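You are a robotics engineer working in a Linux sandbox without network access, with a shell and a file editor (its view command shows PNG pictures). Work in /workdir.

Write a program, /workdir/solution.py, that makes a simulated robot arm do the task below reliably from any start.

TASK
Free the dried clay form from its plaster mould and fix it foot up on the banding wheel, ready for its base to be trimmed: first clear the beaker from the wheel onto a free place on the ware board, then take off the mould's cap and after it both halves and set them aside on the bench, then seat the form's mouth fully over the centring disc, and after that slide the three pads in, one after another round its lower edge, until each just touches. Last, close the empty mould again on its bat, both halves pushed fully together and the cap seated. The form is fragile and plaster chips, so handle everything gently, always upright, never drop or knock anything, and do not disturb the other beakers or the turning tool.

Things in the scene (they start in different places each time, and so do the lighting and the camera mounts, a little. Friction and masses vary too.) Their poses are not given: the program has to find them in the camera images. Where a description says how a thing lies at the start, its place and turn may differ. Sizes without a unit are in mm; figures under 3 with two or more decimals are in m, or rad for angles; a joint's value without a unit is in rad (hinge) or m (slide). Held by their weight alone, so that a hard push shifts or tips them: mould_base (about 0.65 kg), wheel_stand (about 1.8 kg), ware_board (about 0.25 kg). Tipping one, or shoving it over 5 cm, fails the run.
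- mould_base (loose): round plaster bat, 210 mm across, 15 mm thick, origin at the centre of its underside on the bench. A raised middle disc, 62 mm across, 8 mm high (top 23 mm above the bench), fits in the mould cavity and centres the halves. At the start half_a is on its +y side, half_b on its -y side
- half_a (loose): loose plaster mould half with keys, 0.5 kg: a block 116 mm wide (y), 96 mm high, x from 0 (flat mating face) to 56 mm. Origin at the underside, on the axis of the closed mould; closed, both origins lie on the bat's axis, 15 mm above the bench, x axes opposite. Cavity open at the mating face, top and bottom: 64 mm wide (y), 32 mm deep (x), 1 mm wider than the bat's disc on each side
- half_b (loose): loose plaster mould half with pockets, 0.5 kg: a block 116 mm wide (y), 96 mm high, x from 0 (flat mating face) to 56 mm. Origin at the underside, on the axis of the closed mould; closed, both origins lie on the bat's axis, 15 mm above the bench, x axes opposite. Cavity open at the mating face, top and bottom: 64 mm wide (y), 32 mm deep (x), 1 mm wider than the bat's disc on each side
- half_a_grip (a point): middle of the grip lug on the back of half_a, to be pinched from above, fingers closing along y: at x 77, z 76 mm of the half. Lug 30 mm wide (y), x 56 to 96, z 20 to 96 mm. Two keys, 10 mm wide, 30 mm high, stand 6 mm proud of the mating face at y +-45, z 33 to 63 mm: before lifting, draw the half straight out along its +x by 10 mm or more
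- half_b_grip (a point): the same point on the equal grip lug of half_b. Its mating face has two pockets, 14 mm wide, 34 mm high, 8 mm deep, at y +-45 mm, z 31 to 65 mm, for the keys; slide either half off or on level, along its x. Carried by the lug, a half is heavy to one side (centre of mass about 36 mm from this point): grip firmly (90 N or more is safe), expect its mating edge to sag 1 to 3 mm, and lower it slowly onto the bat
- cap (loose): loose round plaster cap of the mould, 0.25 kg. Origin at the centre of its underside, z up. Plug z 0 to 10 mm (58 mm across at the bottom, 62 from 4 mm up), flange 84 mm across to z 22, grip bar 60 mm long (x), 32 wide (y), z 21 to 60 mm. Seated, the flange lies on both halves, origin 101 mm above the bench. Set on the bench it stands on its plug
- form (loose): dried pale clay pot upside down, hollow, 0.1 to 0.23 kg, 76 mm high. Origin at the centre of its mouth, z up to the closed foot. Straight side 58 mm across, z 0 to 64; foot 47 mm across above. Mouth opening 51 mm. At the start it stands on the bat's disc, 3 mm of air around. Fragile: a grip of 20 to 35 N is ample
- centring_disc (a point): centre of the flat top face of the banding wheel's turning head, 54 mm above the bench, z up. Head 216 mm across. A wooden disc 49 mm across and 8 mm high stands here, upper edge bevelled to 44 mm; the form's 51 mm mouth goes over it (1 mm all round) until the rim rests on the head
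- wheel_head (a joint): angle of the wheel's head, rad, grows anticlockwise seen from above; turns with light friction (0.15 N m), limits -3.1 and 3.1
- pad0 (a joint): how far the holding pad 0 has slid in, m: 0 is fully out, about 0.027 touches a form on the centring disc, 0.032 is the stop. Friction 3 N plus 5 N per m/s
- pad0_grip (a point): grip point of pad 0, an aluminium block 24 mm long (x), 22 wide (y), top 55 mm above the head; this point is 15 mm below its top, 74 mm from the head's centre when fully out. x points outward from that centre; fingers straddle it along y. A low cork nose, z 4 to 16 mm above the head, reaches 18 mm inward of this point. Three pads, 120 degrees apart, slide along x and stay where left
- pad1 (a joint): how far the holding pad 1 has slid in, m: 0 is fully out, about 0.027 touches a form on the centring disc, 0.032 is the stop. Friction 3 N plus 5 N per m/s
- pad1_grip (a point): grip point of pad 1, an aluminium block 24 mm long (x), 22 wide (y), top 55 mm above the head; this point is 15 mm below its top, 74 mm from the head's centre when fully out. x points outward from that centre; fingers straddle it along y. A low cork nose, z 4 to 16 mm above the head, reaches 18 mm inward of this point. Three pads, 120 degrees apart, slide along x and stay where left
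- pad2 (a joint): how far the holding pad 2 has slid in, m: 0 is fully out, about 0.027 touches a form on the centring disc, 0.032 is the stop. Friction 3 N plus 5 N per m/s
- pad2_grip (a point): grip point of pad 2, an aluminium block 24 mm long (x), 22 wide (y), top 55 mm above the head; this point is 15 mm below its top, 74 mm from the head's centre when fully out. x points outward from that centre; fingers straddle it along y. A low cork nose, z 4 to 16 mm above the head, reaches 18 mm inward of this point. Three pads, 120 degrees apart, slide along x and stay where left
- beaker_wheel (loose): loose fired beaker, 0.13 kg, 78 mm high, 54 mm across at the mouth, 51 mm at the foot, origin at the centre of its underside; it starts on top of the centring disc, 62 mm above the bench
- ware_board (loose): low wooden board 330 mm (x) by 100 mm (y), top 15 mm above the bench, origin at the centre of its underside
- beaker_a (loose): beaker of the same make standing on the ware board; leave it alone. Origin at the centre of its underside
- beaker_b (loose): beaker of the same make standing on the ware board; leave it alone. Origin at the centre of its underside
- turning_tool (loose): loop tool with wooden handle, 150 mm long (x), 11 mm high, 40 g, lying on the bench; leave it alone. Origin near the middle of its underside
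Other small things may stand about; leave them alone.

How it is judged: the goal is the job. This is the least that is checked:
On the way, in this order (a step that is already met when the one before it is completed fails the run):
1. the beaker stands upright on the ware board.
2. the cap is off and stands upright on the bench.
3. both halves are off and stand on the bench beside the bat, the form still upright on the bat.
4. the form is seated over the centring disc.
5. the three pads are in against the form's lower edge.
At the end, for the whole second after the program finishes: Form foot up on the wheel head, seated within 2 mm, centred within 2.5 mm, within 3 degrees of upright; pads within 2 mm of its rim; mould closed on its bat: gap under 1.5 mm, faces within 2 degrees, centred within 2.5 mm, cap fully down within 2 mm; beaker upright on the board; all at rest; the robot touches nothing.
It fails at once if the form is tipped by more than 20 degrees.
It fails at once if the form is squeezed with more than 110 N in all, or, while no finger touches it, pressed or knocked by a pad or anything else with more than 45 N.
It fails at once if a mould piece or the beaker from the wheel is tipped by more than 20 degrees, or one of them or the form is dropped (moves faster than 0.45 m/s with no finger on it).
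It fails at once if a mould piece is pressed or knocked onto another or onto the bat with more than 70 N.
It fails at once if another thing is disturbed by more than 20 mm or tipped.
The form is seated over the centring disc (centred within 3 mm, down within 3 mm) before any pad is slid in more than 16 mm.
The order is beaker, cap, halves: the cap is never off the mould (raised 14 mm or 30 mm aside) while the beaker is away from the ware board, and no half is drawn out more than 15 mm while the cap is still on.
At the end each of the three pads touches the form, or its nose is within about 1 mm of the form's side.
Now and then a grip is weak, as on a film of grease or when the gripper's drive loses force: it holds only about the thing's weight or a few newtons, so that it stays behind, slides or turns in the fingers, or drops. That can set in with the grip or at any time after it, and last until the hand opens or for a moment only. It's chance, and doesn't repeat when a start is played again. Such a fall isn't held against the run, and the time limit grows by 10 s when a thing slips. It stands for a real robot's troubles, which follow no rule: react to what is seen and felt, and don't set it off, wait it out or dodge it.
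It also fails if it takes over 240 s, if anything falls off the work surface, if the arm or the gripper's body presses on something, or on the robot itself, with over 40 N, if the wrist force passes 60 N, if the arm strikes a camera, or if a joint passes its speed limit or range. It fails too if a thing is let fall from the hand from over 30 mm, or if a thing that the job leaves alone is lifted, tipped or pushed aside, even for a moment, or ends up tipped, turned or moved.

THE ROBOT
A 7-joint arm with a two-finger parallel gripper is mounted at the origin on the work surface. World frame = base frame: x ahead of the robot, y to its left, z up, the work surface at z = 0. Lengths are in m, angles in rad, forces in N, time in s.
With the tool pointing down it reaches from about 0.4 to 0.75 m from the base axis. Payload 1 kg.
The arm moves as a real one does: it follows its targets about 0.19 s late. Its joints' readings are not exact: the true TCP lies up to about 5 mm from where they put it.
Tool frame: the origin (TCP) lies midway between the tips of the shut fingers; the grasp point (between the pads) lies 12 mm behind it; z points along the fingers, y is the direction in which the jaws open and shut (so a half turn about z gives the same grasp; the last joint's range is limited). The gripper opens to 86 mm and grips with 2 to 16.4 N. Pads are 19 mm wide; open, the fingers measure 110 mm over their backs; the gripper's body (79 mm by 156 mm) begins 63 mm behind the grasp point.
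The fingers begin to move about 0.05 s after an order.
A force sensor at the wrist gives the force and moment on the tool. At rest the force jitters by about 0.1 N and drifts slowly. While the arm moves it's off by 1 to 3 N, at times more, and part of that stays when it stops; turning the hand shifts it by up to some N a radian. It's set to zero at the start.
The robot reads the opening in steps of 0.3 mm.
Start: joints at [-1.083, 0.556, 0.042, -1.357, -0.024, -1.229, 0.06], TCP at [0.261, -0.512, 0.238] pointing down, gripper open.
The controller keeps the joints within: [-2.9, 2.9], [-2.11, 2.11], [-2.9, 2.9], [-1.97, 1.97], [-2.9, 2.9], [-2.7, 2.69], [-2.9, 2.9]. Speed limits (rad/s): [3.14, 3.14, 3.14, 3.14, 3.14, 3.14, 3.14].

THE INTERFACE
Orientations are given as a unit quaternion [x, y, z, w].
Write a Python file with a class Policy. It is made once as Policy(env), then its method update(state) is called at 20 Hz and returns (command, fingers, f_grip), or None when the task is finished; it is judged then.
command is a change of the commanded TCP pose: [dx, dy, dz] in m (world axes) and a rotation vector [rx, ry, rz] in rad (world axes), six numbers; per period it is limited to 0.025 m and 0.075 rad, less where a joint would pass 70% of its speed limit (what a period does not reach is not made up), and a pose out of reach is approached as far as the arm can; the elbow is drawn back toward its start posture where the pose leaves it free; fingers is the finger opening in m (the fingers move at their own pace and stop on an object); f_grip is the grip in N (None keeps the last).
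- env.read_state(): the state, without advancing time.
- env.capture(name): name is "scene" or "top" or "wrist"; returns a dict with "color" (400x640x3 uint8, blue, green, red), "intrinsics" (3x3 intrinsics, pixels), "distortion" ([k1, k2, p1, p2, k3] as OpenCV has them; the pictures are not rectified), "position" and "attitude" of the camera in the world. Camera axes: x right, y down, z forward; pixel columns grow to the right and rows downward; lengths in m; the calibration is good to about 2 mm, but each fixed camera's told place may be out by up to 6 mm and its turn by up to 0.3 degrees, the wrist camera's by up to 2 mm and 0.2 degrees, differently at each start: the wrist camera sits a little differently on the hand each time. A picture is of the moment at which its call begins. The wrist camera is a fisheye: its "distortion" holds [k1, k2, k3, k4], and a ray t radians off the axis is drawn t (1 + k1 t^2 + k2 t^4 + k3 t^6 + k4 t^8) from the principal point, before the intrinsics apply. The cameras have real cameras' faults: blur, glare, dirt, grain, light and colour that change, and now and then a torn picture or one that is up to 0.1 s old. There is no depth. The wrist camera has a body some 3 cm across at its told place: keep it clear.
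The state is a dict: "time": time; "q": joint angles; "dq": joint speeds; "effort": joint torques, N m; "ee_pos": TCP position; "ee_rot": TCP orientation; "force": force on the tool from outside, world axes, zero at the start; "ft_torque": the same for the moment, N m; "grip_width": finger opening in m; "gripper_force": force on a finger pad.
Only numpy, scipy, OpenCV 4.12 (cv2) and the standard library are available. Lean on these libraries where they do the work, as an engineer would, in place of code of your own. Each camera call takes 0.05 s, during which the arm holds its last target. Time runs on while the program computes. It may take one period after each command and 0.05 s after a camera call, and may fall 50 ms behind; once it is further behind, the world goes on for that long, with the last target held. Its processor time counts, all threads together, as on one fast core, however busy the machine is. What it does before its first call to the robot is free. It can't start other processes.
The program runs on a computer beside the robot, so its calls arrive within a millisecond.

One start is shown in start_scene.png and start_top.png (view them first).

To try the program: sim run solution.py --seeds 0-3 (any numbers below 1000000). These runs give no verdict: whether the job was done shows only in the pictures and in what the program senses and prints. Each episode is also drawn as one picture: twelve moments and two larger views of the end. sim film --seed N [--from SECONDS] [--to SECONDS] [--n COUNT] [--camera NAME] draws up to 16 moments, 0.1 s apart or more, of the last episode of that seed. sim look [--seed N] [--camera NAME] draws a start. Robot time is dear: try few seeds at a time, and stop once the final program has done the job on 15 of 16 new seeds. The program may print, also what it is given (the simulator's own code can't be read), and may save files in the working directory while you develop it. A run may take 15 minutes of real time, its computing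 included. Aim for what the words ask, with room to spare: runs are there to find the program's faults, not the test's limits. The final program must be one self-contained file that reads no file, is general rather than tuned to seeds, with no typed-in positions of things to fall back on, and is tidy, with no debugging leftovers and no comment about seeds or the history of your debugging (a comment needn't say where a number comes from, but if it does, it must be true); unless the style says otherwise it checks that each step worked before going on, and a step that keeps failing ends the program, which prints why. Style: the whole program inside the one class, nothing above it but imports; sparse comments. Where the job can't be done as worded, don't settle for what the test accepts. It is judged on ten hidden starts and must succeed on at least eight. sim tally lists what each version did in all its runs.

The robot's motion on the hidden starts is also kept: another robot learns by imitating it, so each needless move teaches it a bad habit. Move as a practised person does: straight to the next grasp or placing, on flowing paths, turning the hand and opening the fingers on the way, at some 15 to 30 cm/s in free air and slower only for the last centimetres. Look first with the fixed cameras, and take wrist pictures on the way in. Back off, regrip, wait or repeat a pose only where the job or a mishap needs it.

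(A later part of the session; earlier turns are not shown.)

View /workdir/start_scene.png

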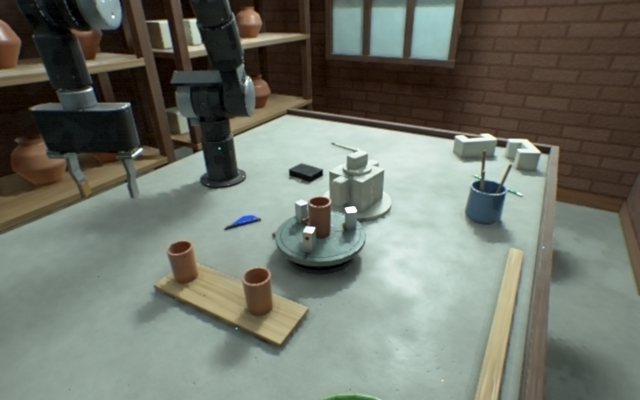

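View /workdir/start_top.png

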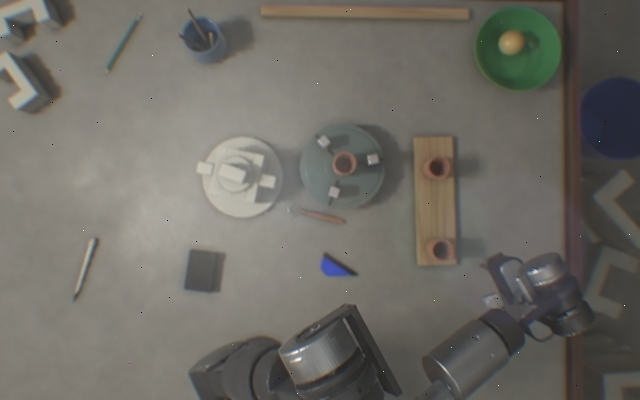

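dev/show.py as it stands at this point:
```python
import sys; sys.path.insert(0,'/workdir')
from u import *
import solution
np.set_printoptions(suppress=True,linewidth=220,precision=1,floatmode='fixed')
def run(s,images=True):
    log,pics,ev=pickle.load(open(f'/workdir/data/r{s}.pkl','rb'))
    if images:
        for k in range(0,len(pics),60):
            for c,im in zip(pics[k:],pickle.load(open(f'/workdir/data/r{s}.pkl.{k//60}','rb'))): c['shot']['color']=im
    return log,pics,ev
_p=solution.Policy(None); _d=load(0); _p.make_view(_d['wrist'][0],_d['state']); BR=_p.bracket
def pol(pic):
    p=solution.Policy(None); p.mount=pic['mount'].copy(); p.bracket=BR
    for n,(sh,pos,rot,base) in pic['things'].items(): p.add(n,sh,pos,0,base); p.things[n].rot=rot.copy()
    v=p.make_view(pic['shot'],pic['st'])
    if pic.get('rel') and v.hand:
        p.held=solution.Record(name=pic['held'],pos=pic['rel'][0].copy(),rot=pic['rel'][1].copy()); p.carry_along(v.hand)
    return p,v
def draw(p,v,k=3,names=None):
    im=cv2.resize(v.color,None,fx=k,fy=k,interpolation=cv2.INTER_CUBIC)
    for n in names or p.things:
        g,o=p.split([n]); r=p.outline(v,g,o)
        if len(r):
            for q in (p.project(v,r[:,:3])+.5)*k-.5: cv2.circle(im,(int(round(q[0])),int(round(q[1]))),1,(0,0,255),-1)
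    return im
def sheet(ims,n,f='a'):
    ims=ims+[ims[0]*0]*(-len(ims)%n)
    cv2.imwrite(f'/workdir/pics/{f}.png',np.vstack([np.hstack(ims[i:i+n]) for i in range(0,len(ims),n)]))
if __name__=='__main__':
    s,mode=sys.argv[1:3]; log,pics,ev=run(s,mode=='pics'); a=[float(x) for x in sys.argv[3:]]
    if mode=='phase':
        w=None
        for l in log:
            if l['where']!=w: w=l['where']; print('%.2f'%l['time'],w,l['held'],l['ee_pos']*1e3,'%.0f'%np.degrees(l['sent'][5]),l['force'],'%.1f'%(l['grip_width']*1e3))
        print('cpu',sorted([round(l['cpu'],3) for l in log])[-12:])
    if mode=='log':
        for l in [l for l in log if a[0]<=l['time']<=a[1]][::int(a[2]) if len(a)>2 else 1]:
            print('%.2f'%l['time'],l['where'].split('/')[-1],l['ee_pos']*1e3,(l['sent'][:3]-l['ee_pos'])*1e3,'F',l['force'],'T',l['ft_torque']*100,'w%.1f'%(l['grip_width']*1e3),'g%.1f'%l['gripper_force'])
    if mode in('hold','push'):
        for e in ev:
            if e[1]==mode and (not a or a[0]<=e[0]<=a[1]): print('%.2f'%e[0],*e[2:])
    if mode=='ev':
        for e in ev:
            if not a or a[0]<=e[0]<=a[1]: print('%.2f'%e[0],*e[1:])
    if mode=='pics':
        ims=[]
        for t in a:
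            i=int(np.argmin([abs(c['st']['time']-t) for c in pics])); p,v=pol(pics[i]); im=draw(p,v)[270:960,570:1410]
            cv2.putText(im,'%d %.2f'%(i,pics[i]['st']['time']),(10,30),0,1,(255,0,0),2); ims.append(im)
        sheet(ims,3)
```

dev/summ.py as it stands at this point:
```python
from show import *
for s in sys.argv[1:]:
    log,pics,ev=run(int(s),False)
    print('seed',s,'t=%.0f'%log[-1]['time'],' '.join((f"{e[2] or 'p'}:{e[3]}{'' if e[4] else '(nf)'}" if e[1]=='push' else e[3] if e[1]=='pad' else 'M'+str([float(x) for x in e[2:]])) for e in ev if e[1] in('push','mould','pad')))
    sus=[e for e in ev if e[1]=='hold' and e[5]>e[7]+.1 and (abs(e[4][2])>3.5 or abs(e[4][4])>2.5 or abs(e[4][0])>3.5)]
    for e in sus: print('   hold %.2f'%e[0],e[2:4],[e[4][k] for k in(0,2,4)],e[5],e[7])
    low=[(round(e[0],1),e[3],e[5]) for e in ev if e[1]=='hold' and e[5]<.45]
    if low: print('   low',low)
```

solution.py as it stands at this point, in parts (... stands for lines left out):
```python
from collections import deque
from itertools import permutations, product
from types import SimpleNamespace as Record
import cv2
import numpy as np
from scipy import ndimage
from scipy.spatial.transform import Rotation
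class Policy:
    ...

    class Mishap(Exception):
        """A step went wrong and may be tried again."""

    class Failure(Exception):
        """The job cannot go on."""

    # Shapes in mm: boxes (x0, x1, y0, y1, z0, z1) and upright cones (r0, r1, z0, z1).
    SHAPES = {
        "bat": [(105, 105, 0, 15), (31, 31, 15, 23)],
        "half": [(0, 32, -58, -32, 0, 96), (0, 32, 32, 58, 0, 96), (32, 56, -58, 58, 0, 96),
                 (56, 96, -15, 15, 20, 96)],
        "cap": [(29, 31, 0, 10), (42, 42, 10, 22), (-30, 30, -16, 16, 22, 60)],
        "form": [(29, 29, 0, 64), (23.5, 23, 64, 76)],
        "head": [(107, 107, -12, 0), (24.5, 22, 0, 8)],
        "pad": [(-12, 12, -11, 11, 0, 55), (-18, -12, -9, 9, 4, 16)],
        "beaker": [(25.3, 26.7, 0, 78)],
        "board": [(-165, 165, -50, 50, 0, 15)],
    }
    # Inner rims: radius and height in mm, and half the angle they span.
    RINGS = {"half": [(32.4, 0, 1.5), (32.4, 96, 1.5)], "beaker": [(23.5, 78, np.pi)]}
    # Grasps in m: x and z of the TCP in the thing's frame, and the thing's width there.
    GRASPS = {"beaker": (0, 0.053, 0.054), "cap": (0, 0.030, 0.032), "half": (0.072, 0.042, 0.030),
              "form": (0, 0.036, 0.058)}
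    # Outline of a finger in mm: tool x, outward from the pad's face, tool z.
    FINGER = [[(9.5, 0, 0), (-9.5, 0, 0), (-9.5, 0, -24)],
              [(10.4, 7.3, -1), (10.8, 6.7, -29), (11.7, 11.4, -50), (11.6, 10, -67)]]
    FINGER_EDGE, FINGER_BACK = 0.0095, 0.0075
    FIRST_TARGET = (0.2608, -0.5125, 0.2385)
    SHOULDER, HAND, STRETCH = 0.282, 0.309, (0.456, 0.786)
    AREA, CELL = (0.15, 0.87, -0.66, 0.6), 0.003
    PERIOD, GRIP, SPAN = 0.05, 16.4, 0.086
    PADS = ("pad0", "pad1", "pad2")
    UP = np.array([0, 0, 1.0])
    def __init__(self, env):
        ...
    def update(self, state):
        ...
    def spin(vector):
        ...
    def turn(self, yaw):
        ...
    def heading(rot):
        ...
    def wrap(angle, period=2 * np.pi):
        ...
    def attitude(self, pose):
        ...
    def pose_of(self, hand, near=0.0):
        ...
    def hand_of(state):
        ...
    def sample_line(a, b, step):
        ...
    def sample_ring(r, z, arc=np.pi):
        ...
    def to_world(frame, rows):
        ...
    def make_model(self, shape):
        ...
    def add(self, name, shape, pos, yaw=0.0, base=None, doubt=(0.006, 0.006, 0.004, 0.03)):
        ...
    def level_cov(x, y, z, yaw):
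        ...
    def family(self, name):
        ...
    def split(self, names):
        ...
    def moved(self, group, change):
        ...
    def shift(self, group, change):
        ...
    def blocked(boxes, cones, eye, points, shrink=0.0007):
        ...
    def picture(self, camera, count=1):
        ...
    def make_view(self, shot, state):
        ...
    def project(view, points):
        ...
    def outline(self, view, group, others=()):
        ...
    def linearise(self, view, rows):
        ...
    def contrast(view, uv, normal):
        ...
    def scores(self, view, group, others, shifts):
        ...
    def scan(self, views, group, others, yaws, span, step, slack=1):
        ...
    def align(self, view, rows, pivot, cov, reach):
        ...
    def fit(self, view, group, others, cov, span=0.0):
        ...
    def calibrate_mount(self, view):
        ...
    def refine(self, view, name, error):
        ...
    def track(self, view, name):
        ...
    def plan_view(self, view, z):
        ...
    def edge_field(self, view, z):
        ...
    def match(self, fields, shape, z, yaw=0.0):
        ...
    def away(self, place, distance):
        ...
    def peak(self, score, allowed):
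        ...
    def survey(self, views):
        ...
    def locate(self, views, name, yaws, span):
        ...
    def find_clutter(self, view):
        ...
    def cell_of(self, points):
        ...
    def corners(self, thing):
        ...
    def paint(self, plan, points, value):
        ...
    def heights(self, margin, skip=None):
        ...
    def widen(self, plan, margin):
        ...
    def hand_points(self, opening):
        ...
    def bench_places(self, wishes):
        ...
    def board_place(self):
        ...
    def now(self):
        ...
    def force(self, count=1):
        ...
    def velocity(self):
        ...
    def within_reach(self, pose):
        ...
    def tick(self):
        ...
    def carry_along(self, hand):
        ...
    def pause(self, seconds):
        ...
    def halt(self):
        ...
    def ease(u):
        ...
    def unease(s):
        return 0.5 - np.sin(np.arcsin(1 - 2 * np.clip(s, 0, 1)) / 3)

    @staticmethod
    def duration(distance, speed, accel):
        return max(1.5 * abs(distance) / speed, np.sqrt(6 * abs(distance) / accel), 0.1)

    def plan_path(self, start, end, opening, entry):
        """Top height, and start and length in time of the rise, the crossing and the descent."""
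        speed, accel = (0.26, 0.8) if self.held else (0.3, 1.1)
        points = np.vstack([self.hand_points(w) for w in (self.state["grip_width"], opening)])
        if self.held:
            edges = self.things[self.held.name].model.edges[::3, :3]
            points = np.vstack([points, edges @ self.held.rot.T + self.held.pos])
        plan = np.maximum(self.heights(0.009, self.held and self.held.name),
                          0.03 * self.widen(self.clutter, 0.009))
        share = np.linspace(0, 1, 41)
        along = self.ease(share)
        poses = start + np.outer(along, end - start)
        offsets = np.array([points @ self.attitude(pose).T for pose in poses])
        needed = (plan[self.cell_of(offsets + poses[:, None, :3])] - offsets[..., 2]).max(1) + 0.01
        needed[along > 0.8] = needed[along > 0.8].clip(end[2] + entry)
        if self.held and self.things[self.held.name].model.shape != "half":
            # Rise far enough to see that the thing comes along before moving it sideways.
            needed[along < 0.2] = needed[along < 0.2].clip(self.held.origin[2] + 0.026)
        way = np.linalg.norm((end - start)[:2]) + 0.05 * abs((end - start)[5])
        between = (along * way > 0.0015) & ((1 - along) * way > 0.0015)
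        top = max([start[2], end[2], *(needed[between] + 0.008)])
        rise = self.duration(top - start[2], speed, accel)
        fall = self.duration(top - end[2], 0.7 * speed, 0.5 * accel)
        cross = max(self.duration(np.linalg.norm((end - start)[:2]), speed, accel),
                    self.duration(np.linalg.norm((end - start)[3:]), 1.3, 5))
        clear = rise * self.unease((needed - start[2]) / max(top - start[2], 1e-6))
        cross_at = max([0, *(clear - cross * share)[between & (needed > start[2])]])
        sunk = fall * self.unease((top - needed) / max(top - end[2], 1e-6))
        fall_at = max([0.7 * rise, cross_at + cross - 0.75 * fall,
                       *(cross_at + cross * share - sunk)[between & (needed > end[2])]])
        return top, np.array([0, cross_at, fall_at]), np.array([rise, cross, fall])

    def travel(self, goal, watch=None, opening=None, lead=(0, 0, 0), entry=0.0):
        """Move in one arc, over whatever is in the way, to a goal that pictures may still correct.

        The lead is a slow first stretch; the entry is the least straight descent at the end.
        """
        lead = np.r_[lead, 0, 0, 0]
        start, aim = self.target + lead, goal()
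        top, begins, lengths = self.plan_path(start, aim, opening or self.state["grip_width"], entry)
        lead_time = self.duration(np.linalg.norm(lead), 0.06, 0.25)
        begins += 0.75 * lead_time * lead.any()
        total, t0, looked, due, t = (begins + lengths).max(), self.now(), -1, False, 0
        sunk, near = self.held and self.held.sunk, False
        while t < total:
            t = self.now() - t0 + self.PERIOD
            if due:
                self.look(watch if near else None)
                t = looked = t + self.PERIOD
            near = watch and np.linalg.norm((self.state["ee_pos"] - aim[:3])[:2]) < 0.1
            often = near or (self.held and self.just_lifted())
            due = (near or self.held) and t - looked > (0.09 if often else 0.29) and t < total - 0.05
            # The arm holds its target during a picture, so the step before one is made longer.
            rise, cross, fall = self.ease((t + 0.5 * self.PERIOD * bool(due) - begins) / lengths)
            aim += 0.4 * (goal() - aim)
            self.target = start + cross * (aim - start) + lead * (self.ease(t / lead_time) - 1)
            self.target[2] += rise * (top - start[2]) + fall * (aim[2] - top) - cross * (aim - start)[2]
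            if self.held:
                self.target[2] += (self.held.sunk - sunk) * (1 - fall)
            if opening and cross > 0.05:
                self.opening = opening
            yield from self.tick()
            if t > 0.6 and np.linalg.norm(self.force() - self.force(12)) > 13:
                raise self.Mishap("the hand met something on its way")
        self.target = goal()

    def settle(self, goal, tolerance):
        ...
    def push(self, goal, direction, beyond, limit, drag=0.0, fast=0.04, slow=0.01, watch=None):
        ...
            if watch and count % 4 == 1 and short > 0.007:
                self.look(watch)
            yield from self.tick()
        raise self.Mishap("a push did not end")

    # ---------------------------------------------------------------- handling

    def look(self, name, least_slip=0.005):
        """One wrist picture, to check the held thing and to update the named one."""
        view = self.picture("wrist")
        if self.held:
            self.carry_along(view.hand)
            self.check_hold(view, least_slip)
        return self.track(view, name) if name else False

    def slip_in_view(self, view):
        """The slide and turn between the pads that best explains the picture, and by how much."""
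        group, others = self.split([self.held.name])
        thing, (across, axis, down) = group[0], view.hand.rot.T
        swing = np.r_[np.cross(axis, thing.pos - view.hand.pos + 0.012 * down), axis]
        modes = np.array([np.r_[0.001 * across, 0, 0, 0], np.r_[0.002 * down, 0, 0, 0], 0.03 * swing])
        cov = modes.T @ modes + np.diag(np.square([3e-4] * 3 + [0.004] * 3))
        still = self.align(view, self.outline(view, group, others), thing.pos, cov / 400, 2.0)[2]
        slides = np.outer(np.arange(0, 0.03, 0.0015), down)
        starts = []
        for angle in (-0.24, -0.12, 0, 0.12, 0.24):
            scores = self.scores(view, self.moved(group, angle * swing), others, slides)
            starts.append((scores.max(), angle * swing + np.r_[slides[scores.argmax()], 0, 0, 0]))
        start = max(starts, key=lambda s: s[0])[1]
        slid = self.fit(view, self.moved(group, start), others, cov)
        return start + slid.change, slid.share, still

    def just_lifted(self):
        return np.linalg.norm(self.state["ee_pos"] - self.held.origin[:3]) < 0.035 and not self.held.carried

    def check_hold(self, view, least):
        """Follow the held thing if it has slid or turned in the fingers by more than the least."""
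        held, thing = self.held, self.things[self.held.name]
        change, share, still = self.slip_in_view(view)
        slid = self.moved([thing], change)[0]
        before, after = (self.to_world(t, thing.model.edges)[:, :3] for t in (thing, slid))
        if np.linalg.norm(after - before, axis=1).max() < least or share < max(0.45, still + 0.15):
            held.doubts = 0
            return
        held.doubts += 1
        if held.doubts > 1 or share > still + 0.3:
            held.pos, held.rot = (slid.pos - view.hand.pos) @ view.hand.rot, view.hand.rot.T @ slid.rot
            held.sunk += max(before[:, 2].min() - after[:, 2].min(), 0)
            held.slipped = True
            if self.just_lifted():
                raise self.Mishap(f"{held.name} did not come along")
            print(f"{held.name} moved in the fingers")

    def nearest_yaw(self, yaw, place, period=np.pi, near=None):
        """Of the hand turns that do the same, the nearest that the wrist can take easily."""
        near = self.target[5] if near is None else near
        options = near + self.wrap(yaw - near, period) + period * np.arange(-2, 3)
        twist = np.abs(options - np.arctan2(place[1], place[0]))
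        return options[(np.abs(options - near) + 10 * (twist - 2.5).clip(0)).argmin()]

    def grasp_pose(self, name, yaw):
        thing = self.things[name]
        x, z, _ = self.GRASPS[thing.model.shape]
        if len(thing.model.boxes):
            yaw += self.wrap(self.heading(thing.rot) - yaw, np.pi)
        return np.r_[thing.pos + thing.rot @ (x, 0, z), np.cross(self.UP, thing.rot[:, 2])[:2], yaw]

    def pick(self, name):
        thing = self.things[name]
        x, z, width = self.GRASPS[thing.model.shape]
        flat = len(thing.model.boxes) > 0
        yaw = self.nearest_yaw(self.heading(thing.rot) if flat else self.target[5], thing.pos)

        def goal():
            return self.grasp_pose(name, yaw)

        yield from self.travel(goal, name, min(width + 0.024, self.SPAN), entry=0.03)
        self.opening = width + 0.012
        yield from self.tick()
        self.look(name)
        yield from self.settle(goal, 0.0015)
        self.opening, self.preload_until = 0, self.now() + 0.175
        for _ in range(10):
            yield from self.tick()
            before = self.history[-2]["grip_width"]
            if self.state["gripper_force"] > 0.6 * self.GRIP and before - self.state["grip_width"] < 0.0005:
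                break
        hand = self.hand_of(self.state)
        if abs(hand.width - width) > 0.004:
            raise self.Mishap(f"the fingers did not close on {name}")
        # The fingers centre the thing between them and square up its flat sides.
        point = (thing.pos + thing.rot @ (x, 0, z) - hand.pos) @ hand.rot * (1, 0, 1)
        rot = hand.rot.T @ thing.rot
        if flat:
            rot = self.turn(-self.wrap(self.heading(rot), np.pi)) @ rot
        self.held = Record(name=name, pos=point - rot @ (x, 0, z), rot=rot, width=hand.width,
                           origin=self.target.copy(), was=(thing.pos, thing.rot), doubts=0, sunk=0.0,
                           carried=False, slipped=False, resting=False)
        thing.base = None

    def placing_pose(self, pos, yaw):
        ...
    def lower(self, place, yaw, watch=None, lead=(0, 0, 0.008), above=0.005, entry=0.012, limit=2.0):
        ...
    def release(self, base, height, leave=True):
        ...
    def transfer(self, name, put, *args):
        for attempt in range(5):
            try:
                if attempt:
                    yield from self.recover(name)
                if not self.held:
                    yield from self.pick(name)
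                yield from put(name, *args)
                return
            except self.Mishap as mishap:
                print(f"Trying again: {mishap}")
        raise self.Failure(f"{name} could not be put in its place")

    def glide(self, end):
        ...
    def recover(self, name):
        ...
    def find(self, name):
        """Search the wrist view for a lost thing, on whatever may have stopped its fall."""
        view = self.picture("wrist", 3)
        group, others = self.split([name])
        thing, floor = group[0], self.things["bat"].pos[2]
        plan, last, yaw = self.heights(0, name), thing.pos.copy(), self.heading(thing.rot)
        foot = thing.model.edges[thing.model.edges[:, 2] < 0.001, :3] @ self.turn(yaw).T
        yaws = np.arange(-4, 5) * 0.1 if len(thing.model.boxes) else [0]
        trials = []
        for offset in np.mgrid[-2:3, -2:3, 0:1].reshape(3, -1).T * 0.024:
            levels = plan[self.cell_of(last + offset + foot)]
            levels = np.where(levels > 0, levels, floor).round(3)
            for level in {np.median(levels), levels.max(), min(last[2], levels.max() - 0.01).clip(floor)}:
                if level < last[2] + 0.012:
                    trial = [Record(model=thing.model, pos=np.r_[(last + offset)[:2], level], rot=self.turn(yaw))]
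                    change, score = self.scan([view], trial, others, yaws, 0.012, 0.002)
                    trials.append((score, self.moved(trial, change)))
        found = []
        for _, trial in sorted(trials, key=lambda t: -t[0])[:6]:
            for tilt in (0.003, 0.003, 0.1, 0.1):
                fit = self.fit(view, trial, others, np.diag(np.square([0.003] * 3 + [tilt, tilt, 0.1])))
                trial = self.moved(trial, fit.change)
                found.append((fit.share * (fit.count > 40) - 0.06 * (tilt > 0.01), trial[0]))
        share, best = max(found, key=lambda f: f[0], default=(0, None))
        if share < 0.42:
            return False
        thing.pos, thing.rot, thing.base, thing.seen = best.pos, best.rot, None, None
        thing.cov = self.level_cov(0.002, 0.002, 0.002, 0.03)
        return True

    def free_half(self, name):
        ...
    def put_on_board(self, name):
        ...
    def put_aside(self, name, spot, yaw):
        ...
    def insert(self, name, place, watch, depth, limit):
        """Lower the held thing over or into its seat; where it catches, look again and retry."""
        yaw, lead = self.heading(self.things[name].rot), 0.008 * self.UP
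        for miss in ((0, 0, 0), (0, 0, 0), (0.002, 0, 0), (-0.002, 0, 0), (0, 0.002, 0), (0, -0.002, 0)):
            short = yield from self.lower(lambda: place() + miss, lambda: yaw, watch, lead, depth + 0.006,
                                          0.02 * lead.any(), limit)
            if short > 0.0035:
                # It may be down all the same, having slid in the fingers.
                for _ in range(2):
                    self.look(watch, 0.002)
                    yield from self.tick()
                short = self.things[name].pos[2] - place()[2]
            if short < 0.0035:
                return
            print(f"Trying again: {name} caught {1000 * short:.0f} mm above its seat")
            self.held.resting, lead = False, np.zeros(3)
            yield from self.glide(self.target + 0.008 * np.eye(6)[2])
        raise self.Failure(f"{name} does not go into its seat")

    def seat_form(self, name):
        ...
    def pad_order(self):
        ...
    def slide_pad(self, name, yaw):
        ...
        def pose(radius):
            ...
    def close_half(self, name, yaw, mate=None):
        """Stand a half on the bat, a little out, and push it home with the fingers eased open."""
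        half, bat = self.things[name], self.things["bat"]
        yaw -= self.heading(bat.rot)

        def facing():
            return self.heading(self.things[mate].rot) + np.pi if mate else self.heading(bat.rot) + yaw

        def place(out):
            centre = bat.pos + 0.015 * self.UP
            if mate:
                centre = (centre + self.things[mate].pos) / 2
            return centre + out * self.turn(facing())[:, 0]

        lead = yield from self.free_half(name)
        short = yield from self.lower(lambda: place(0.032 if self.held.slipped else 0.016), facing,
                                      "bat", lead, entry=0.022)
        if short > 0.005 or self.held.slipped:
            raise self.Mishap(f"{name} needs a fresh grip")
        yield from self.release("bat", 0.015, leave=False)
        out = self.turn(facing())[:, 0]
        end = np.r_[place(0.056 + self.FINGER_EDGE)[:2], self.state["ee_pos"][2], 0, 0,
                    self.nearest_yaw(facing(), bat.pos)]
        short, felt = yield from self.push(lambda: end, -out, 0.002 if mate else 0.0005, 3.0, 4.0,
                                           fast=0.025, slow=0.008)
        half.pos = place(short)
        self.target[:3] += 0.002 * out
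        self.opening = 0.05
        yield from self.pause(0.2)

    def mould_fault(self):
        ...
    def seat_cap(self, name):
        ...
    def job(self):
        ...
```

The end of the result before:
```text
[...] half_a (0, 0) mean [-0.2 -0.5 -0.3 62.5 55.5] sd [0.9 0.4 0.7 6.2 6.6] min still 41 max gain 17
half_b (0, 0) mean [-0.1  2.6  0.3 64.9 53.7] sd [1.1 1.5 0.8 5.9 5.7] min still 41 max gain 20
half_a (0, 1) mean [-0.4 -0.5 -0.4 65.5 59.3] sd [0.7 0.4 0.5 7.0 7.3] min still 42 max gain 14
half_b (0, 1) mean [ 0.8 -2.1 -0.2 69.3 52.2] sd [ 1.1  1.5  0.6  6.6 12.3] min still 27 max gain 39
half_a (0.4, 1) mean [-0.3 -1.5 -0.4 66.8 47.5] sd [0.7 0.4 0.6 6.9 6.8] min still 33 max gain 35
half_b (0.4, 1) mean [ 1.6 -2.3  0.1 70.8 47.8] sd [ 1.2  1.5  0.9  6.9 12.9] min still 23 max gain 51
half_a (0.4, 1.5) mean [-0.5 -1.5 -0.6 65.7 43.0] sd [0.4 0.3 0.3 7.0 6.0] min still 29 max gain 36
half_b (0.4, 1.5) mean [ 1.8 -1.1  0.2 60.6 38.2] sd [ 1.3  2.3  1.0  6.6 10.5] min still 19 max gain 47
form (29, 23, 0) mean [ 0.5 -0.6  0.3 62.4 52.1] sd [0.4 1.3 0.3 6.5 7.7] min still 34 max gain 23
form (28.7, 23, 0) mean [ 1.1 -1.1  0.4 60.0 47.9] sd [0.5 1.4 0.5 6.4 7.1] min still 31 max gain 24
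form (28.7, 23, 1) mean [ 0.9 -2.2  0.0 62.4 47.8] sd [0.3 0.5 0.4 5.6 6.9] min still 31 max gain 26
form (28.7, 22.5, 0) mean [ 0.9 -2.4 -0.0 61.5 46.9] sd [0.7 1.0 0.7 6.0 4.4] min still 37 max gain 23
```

```bash
cd /workdir; python3 - <<'E'
s=open('solution.py').read()
def rep(a,b):
    global s
    assert s.count(a)==1,(a,s.count(a)); s=s.replace(a,b)
def between(a,b,new):
    global s
    i=s.index(a);j=s.index(b,i); s=s[:i]+new+s[j:]
rep("(23.5, 78, np.pi)","(23.2, 78, np.pi)")
rep("(-30, 30, -16, 16, 22, 60)","(-29.3, 29.3, -15.3, 15.3, 22, 59.3)")
rep("(56, 96, -15, 15, 20, 96)","(56, 95.4, -14.4, 14.4, 20.6, 95.4)")
rep("# Shapes in mm: boxes","# Shapes as they appear, in mm: boxes")
rep("def look(self, name, least_slip=0.005):","def look(self, name):")
rep("self.check_hold(view, least_slip)","self.check_hold(view)")
between("    def check_hold(self","    def nearest_yaw",'''    def check_hold(self, view):
        """Follow the held thing if it has clearly slid or turned in the fingers."""
        held, thing = self.held, self.things[self.held.name]
        slid, share, still = self.slip_in_view(view)
        believed, seen = (self.to_world(t, thing.model.edges)[:, :3] for t in (thing, slid))
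        if np.linalg.norm(seen - believed, axis=1).max() < 0.009 or share < max(0.45, still + 0.15):
            held.doubts = 0
            return
        held.doubts += 1
        left_behind = abs(seen[:, 2].min() - held.was[0][2]) < 0.003
        if self.just_lifted() and (left_behind or held.doubts > 1):
            raise self.Mishap(f"{held.name} did not come along")
        if held.doubts > 1 or share > still + 0.35:
            print(f"{held.name} moved in the fingers")
            self.hold_as(slid, view.hand)
            held.sunk += max(believed[:, 2].min() - seen[:, 2].min(), 0)
            held.slipped = True

    def hold_as(self, thing, hand):
        self.held.pos, self.held.rot = (thing.pos - hand.pos) @ hand.rot, hand.rot.T @ thing.rot
        self.carry_along(hand)

''')
rep('''"""The slide and turn between the pads that best explains the picture, and by how much."""''','''"""The held thing's best pose between the pads, its share matched, and that of its old pose."""''')
rep('''        slid = self.fit(view, self.moved(group, start), others, cov)
        return start + slid.change, slid.share, still
''','''        fits = [(trial, self.fit(view, trial, others, cov)) for trial in (group, self.moved(group, start))]
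        trial, fit = fits[fits[1][1].share > fits[0][1].share + 0.05]
        return self.moved(trial, fit.change)[0], fit.share, still
''')
rep("fits[fits[1][1].share > fits[0][1].share + 0.05]","fits[int(fits[1][1].share > fits[0][1].share + 0.05)]")
rep('''                for _ in range(2):
                    self.look(watch, 0.002)
                    yield from self.tick()
''','''                view = self.picture("wrist", 3)
                slid, share, still = self.slip_in_view(view)
                if share > still + 0.12:
                    self.hold_as(slid, view.hand)
                self.track(view, watch)
''')
between('''        foot = thing.model.edges[''','''        thing.pos, thing.rot, thing.base, thing.seen = best''','''        points = thing.model.edges[:, :3] @ self.turn(yaw).T
        yaws = np.arange(-3, 4) * 0.12 if len(thing.model.boxes) else [0]
        trials = []
        for offset in np.mgrid[-3:4, -3:4, 0:1].reshape(3, -1).T * 0.018:
            under = plan[self.cell_of(last + offset + points)]
            rests = np.where(under > 0, under, floor) - points[:, 2]
            for level in np.unique(rests[points[:, 2] < 0.011].round(3)):
                supported = np.mean(np.abs(rests - level) < 0.002) > 0.04
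                if supported and np.mean(rests > level + 0.003) < 0.12 and floor - 0.003 < level < last[2] + 0.012:
                    trial = [Record(model=thing.model, pos=np.r_[(last + offset)[:2], level], rot=self.turn(yaw))]
                    change, score = self.scan([view], trial, others, yaws, 0.009, 0.003)
                    trials.append((score, self.moved(trial, change)))
        found = []
        for _, trial in sorted(trials, key=lambda t: -t[0])[:6]:
            for tilt in (0.003, 0.003, 0.1, 0.1):
                cov = np.diag(np.square([0.003, 0.003, 0.03 * tilt, tilt, tilt, 0.1]))
                fit = self.fit(view, trial, others, cov)
                trial = self.moved(trial, fit.change)
                # The side view tells heights apart that the wrist camera can confuse.
                side = self.scan([scene], trial, others, [0], 0.009, 0.003)[1]
                found.append((fit.share + 0.5 * side - 0.08 * (tilt > 0.01), fit, trial[0]))
        _, fit, best = max(found, key=lambda f: f[0] * (f[1].count > 40), default=(0, None, None))
        if not fit or fit.share < 0.42:
            return False
''')
rep('''        view = self.picture("wrist", 3)
        group, others = self.split([name])
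        thing, floor''','''        view, scene = self.picture("wrist", 3), self.picture("scene", 3)
        group, others = self.split([name])
        thing, floor''')
rep("def plan_path(self, start, end, opening, entry):","def plan_path(self, start, end, opening, entry, wary):")
rep("fall = self.duration(top - end[2], 0.7 * speed, 0.5 * accel)","fall = self.duration(top - end[2], 0.05 if wary else 0.7 * speed, 0.5 * accel)")
rep("lead=(0, 0, 0), entry=0.0):","lead=(0, 0, 0), entry=0.0, wary=False):")
rep('self.state["grip_width"], entry)','self.state["grip_width"], entry, wary)')
rep("self.SPAN), entry=0.03)","self.SPAN), entry=0.03, wary=wary)")
rep("def pick(self, name):","def pick(self, name, wary):")
rep("yield from self.pick(name)","yield from self.pick(name, wary=attempt > 0)")
rep('''            if t > 0.6 and np.linalg.norm(self.force() - self.force(12)) > 13:''','''            if t > 0.6 and np.linalg.norm(self.force() - self.force(12)) > 11:''')
rep('''        half.pos = place(short)
''','''        half.pos, half.cov = place(short), self.level_cov(0.0005, 0.0005, 0, 0.004)
''')
open('solution.py','w').write(s)
E
cat > dev/hook.py <<'E'


import pickle as _pk, time as _time, traceback as _tb
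_Base = Policy
class Policy(_Base):
    _quiet=False
    def __init__(s, env):
        super().__init__(env); s._buf=[]; s._n=0; s._id=None; s._k=0; s._f=None; s._inj=None; s._holds=0; s._last=None
    def _snap(s): return {n:(t.model.shape,t.pos.copy(),t.rot.copy(),t.base) for n,t in s.things.items()}
    def _note(s,*a): s._buf.append(('ev',(s.state['time'],)+a))
    def _flush(s):
        if s._id is None: return
        if s._f is None or s._f.tell()>5e7: s._f=open('/workdir/data/run_%d.pkl.%02d'%(s._id,s._k),'wb'); s._k+=1
        for b in s._buf: _pk.dump(b,s._f)
        s._f.flush(); s._buf=[]
    def make_view(s, shot, state):
        if s._id is None and len(shot['distortion'])==5: s._id=int(abs(shot['position'][0])*1e7); print('ID',s._id)
        s._buf.append(('pic',dict(shot=dict(shot),st=state,things=s._snap(),mount=s.mount.copy(),held=s.held and s.held.name,rel=s.held and (s.held.pos.copy(),s.held.rot.copy())))); s._n+=1
        return super().make_view(shot,state)
    def fit(s,view,group,others,cov,span=0.0):
        f=super().fit(view,group,others,cov,span)
        n=[k for k,t in s.things.items() if t is group[0]]
        if n and not s._quiet: s._note('fit',s._n-1,n[0],((group[0].pos+f.change[:3])*1e3).round(1).tolist(),round(float(np.degrees(s.heading(group[0].rot)+f.change[5])),1),(f.change*[1e3,1e3,1e3,57.3,57.3,57.3]).round(1).tolist(),round(float(f.share),2),f.count)
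        return f
    def slip_in_view(s,view):
        s._quiet=True; r=super().slip_in_view(view); s._quiet=False
        t=s.things[s.held.name]; ch=np.r_[r[0].pos-t.pos,Rotation.from_matrix(r[0].rot@t.rot.T).as_rotvec()]
        B=np.kron(np.eye(2),view.hand.rot).T; k=np.array([1e3]*3+[57.3]*3)
        s._note('hold',s._n-1,s.held.name,(B@ch*k).round(1).tolist(),round(float(r[1]),2),'still',round(float(r[2]),2))
        return r
    def find(s,name):
        r=super().find(name); t=s.things[name]; print('  find',name,r,'t=%.1f'%s.now(),(t.pos*1e3).round(1),np.degrees(Rotation.from_matrix(t.rot).as_rotvec()).round(1)); return r
    def push(s,*a,**k):
        r=yield from super().push(*a,**k); s._note('push',s.held and s.held.name,round(r[0]*1e3,1),bool(r[1])); return r
    def slide_pad(s,name,yaw):
        yield from super().slide_pad(name,yaw); s._note('pad',name,'edge' if abs(np.cos(yaw-s.heading(s.things[name].rot)))>.7 else 'back')
    def _inject(s,st):
        # INJECT: {hold number: (delay, duration, kind)}; kind 'weak' = 2 N, 'open' = no grip
        if s.held is not None and s.held is not s._last:
            s._last=s.held; s._holds+=1
            if s._holds in INJECT:
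                d,T,kind=INJECT[s._holds]; s._inj=(st['time']+d,st['time']+d+T,kind,s.held.width,st['ee_pos'][2]); print('  inject',s.held.name,INJECT[s._holds],'t=%.1f'%st['time'])
        if s._inj and s.opening>0: s._inj=None
        if s._inj and st['time']>=s._inj[0]:
            if st['time']<s._inj[1]: return s._inj
            if st['time']<s._inj[1]+.2: return (0,0,'mask')
    def update(s, st):
        t=_time.process_time(); true=st
        inj=s._inject(st) if INJECT and s.history else None
        if inj: st=dict(st,gripper_force=16.4)
        try: r=super().update(st)
        except Exception: print(_tb.format_exc()); r=None
        if r is not None and inj and s.opening==0:
            if inj[2]=='weak': r=(r[0],0,2)
            if inj[2]=='open': r=(r[0],inj[3]+.0012,2)
        g=s.steps; names=[]
        while g is not None and hasattr(g,'gi_code'):
            names.append(g.gi_code.co_name); g=g.gi_yieldfrom
        s._buf.append(('log',dict(true,sent=s.sent.copy(),open=s.opening,where='/'.join(dict.fromkeys(n for n in names[1:] if n not in('tick','transfer'))),cpu=_time.process_time()-t,held=s.held and s.held.name)))
        if r is None:
            for n in ('wrist','top','scene'): s.picture(n)
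        s._flush()
        return r
E
cat > dev/run.sh <<'E'
#!/bin/bash
# usage: run.sh seeds [inject dict] [extra code file]
cd /workdir; cat solution.py dev/hook.py > dev/dbg.py; I=${2:-'{}'}; echo "INJECT=$I" >> dev/dbg.py
[ -n "$3" ] && cat $3 >> dev/dbg.py
sim run dev/dbg.py --seeds $1 > dev/o.txt; grep -v -E "^ *ID|printed:" dev/o.txt | sed 's/peaks (forces.*limit)/peaks/'
python3 - <<'P'
import re,os,glob
for b in re.split(r'(?m)^(?=seed \d+:)',open('/workdir/dev/o.txt').read()):
    m=re.match(r'seed (\d+):.*?ID (\d+)',b,re.S)
    if m:
        for f in glob.glob(f'/workdir/data/r{m[1]}.pkl*'): os.remove(f)
        for f in glob.glob(f'/workdir/data/run_{m[2]}.pkl*'): os.rename(f,f.replace(f'run_{m[2]}',f'r{m[1]}'))
P
E
python3 - <<'E'
h=open('/workdir/dev/show.py').read()
h=h.replace("def run(s,images=True):\n","""def run(s,images=True):
    import glob,os
    if not os.path.exists(f'/workdir/data/r{s}.pkl'):
        o={'log':[],'pic':[],'ev':[]}
        for f in sorted(glob.glob(f'/workdir/data/r{s}.pkl.*')):
            f=open(f,'rb')
            while f.peek(1): k,v=pickle.load(f); o[k].append(v)
        return o['log'],o['pic'],o['ev']
""")
open('/workdir/dev/show.py','w').write(h)
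E
sed -i 's/abs(e\[4\]\[2\])>3.5 or abs(e\[4\]\[4\])>2.5 or abs(e\[4\]\[0\])>3.5/abs(e[4][2])>5 or abs(e[4][4])>4 or abs(e[4][0])>5/' dev/summ.py
dev/run.sh 5 '{}'; dev/run.sh 9 '{1:(0,1.1,"open"),3:(0,1.1,"open"),6:(0,5,"weak"),9:(0,5,"weak"),11:(0,1.1,"open")}'; cd dev; python3 summ.py 5 9
```

```text
seed 5: ran (65.38 s, 0.88 s of it while the program computed)
  peaks: {'wrist_N': 7.03, 'joint_speed': 0.37}
seed 5 drawn, picture: /workdir/pics/film_30_5.png
1 run
seed 9: ran (41.39 s, 4.24 s of it while the program computed)
  peaks: {'wrist_N': 55.66, 'joint_speed': 0.24}
      inject beaker (0, 1.1, 'open') t=4.3
    Trying again: beaker did not come along
      find beaker True t=6.6 [ 487.  -179.3   60. ] [ -0.1  -0.2 -59.3]
      inject cap (0, 1.1, 'open') t=16.1
    Trying again: cap did not come along
      find cap True t=18.5 [569.7 101.3  92.6] [ -1.    1.6 115.3]
      inject half_b (0, 5, 'weak') t=33.3
    Trying again: half_b slipped out of the fingers
      find half_b False t=36.2 [632.9   8.9  53.7] [  0.1  -0.5 -81.8]
      find half_b False t=37.6 [632.9   8.9  53.7] [  0.1  -0.5 -81.8]
      find half_b False t=39.0 [632.9   8.9  53.7] [  0.1  -0.5 -81.8]
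    Stopped: half_b is not to be found standing near where it was lost
seed 9 drawn, picture: /workdir/pics/film_31_9.png
1 run
seed 5 t=64 beaker:-0.4 cap:1.8 half_a:0.3 half_b:0.4 form:-0.5 p:-0.1 edge p:1.8 back p:0.6 back half_b:0.6 p:0.0 half_a:0.0 p:1.1 M[1.7, 1.6, 0.2, -0.1] cap:-0.5 M[0.1, 1.3, 1.4, -0.8]
seed 9 t=39 p:8.4 beaker:-1.3 p:32.2 cap:-4.8 half_a:5.0
   hold 4.88 (11, 'beaker') [-1.1, 15.2, 0.4] 0.74 0.38
   hold 16.73 (41, 'cap') [-4.1, 13.9, -5.5] 0.63 0.37
   hold 16.93 (42, 'cap') [-1.1, 25.7, -2.1] 0.58 0.23
   hold 34.47 (85, 'half_b') [4.8, 7.1, 4.5] 0.69 0.35
   low [(34.9, 'half_b', 0.28)]
```

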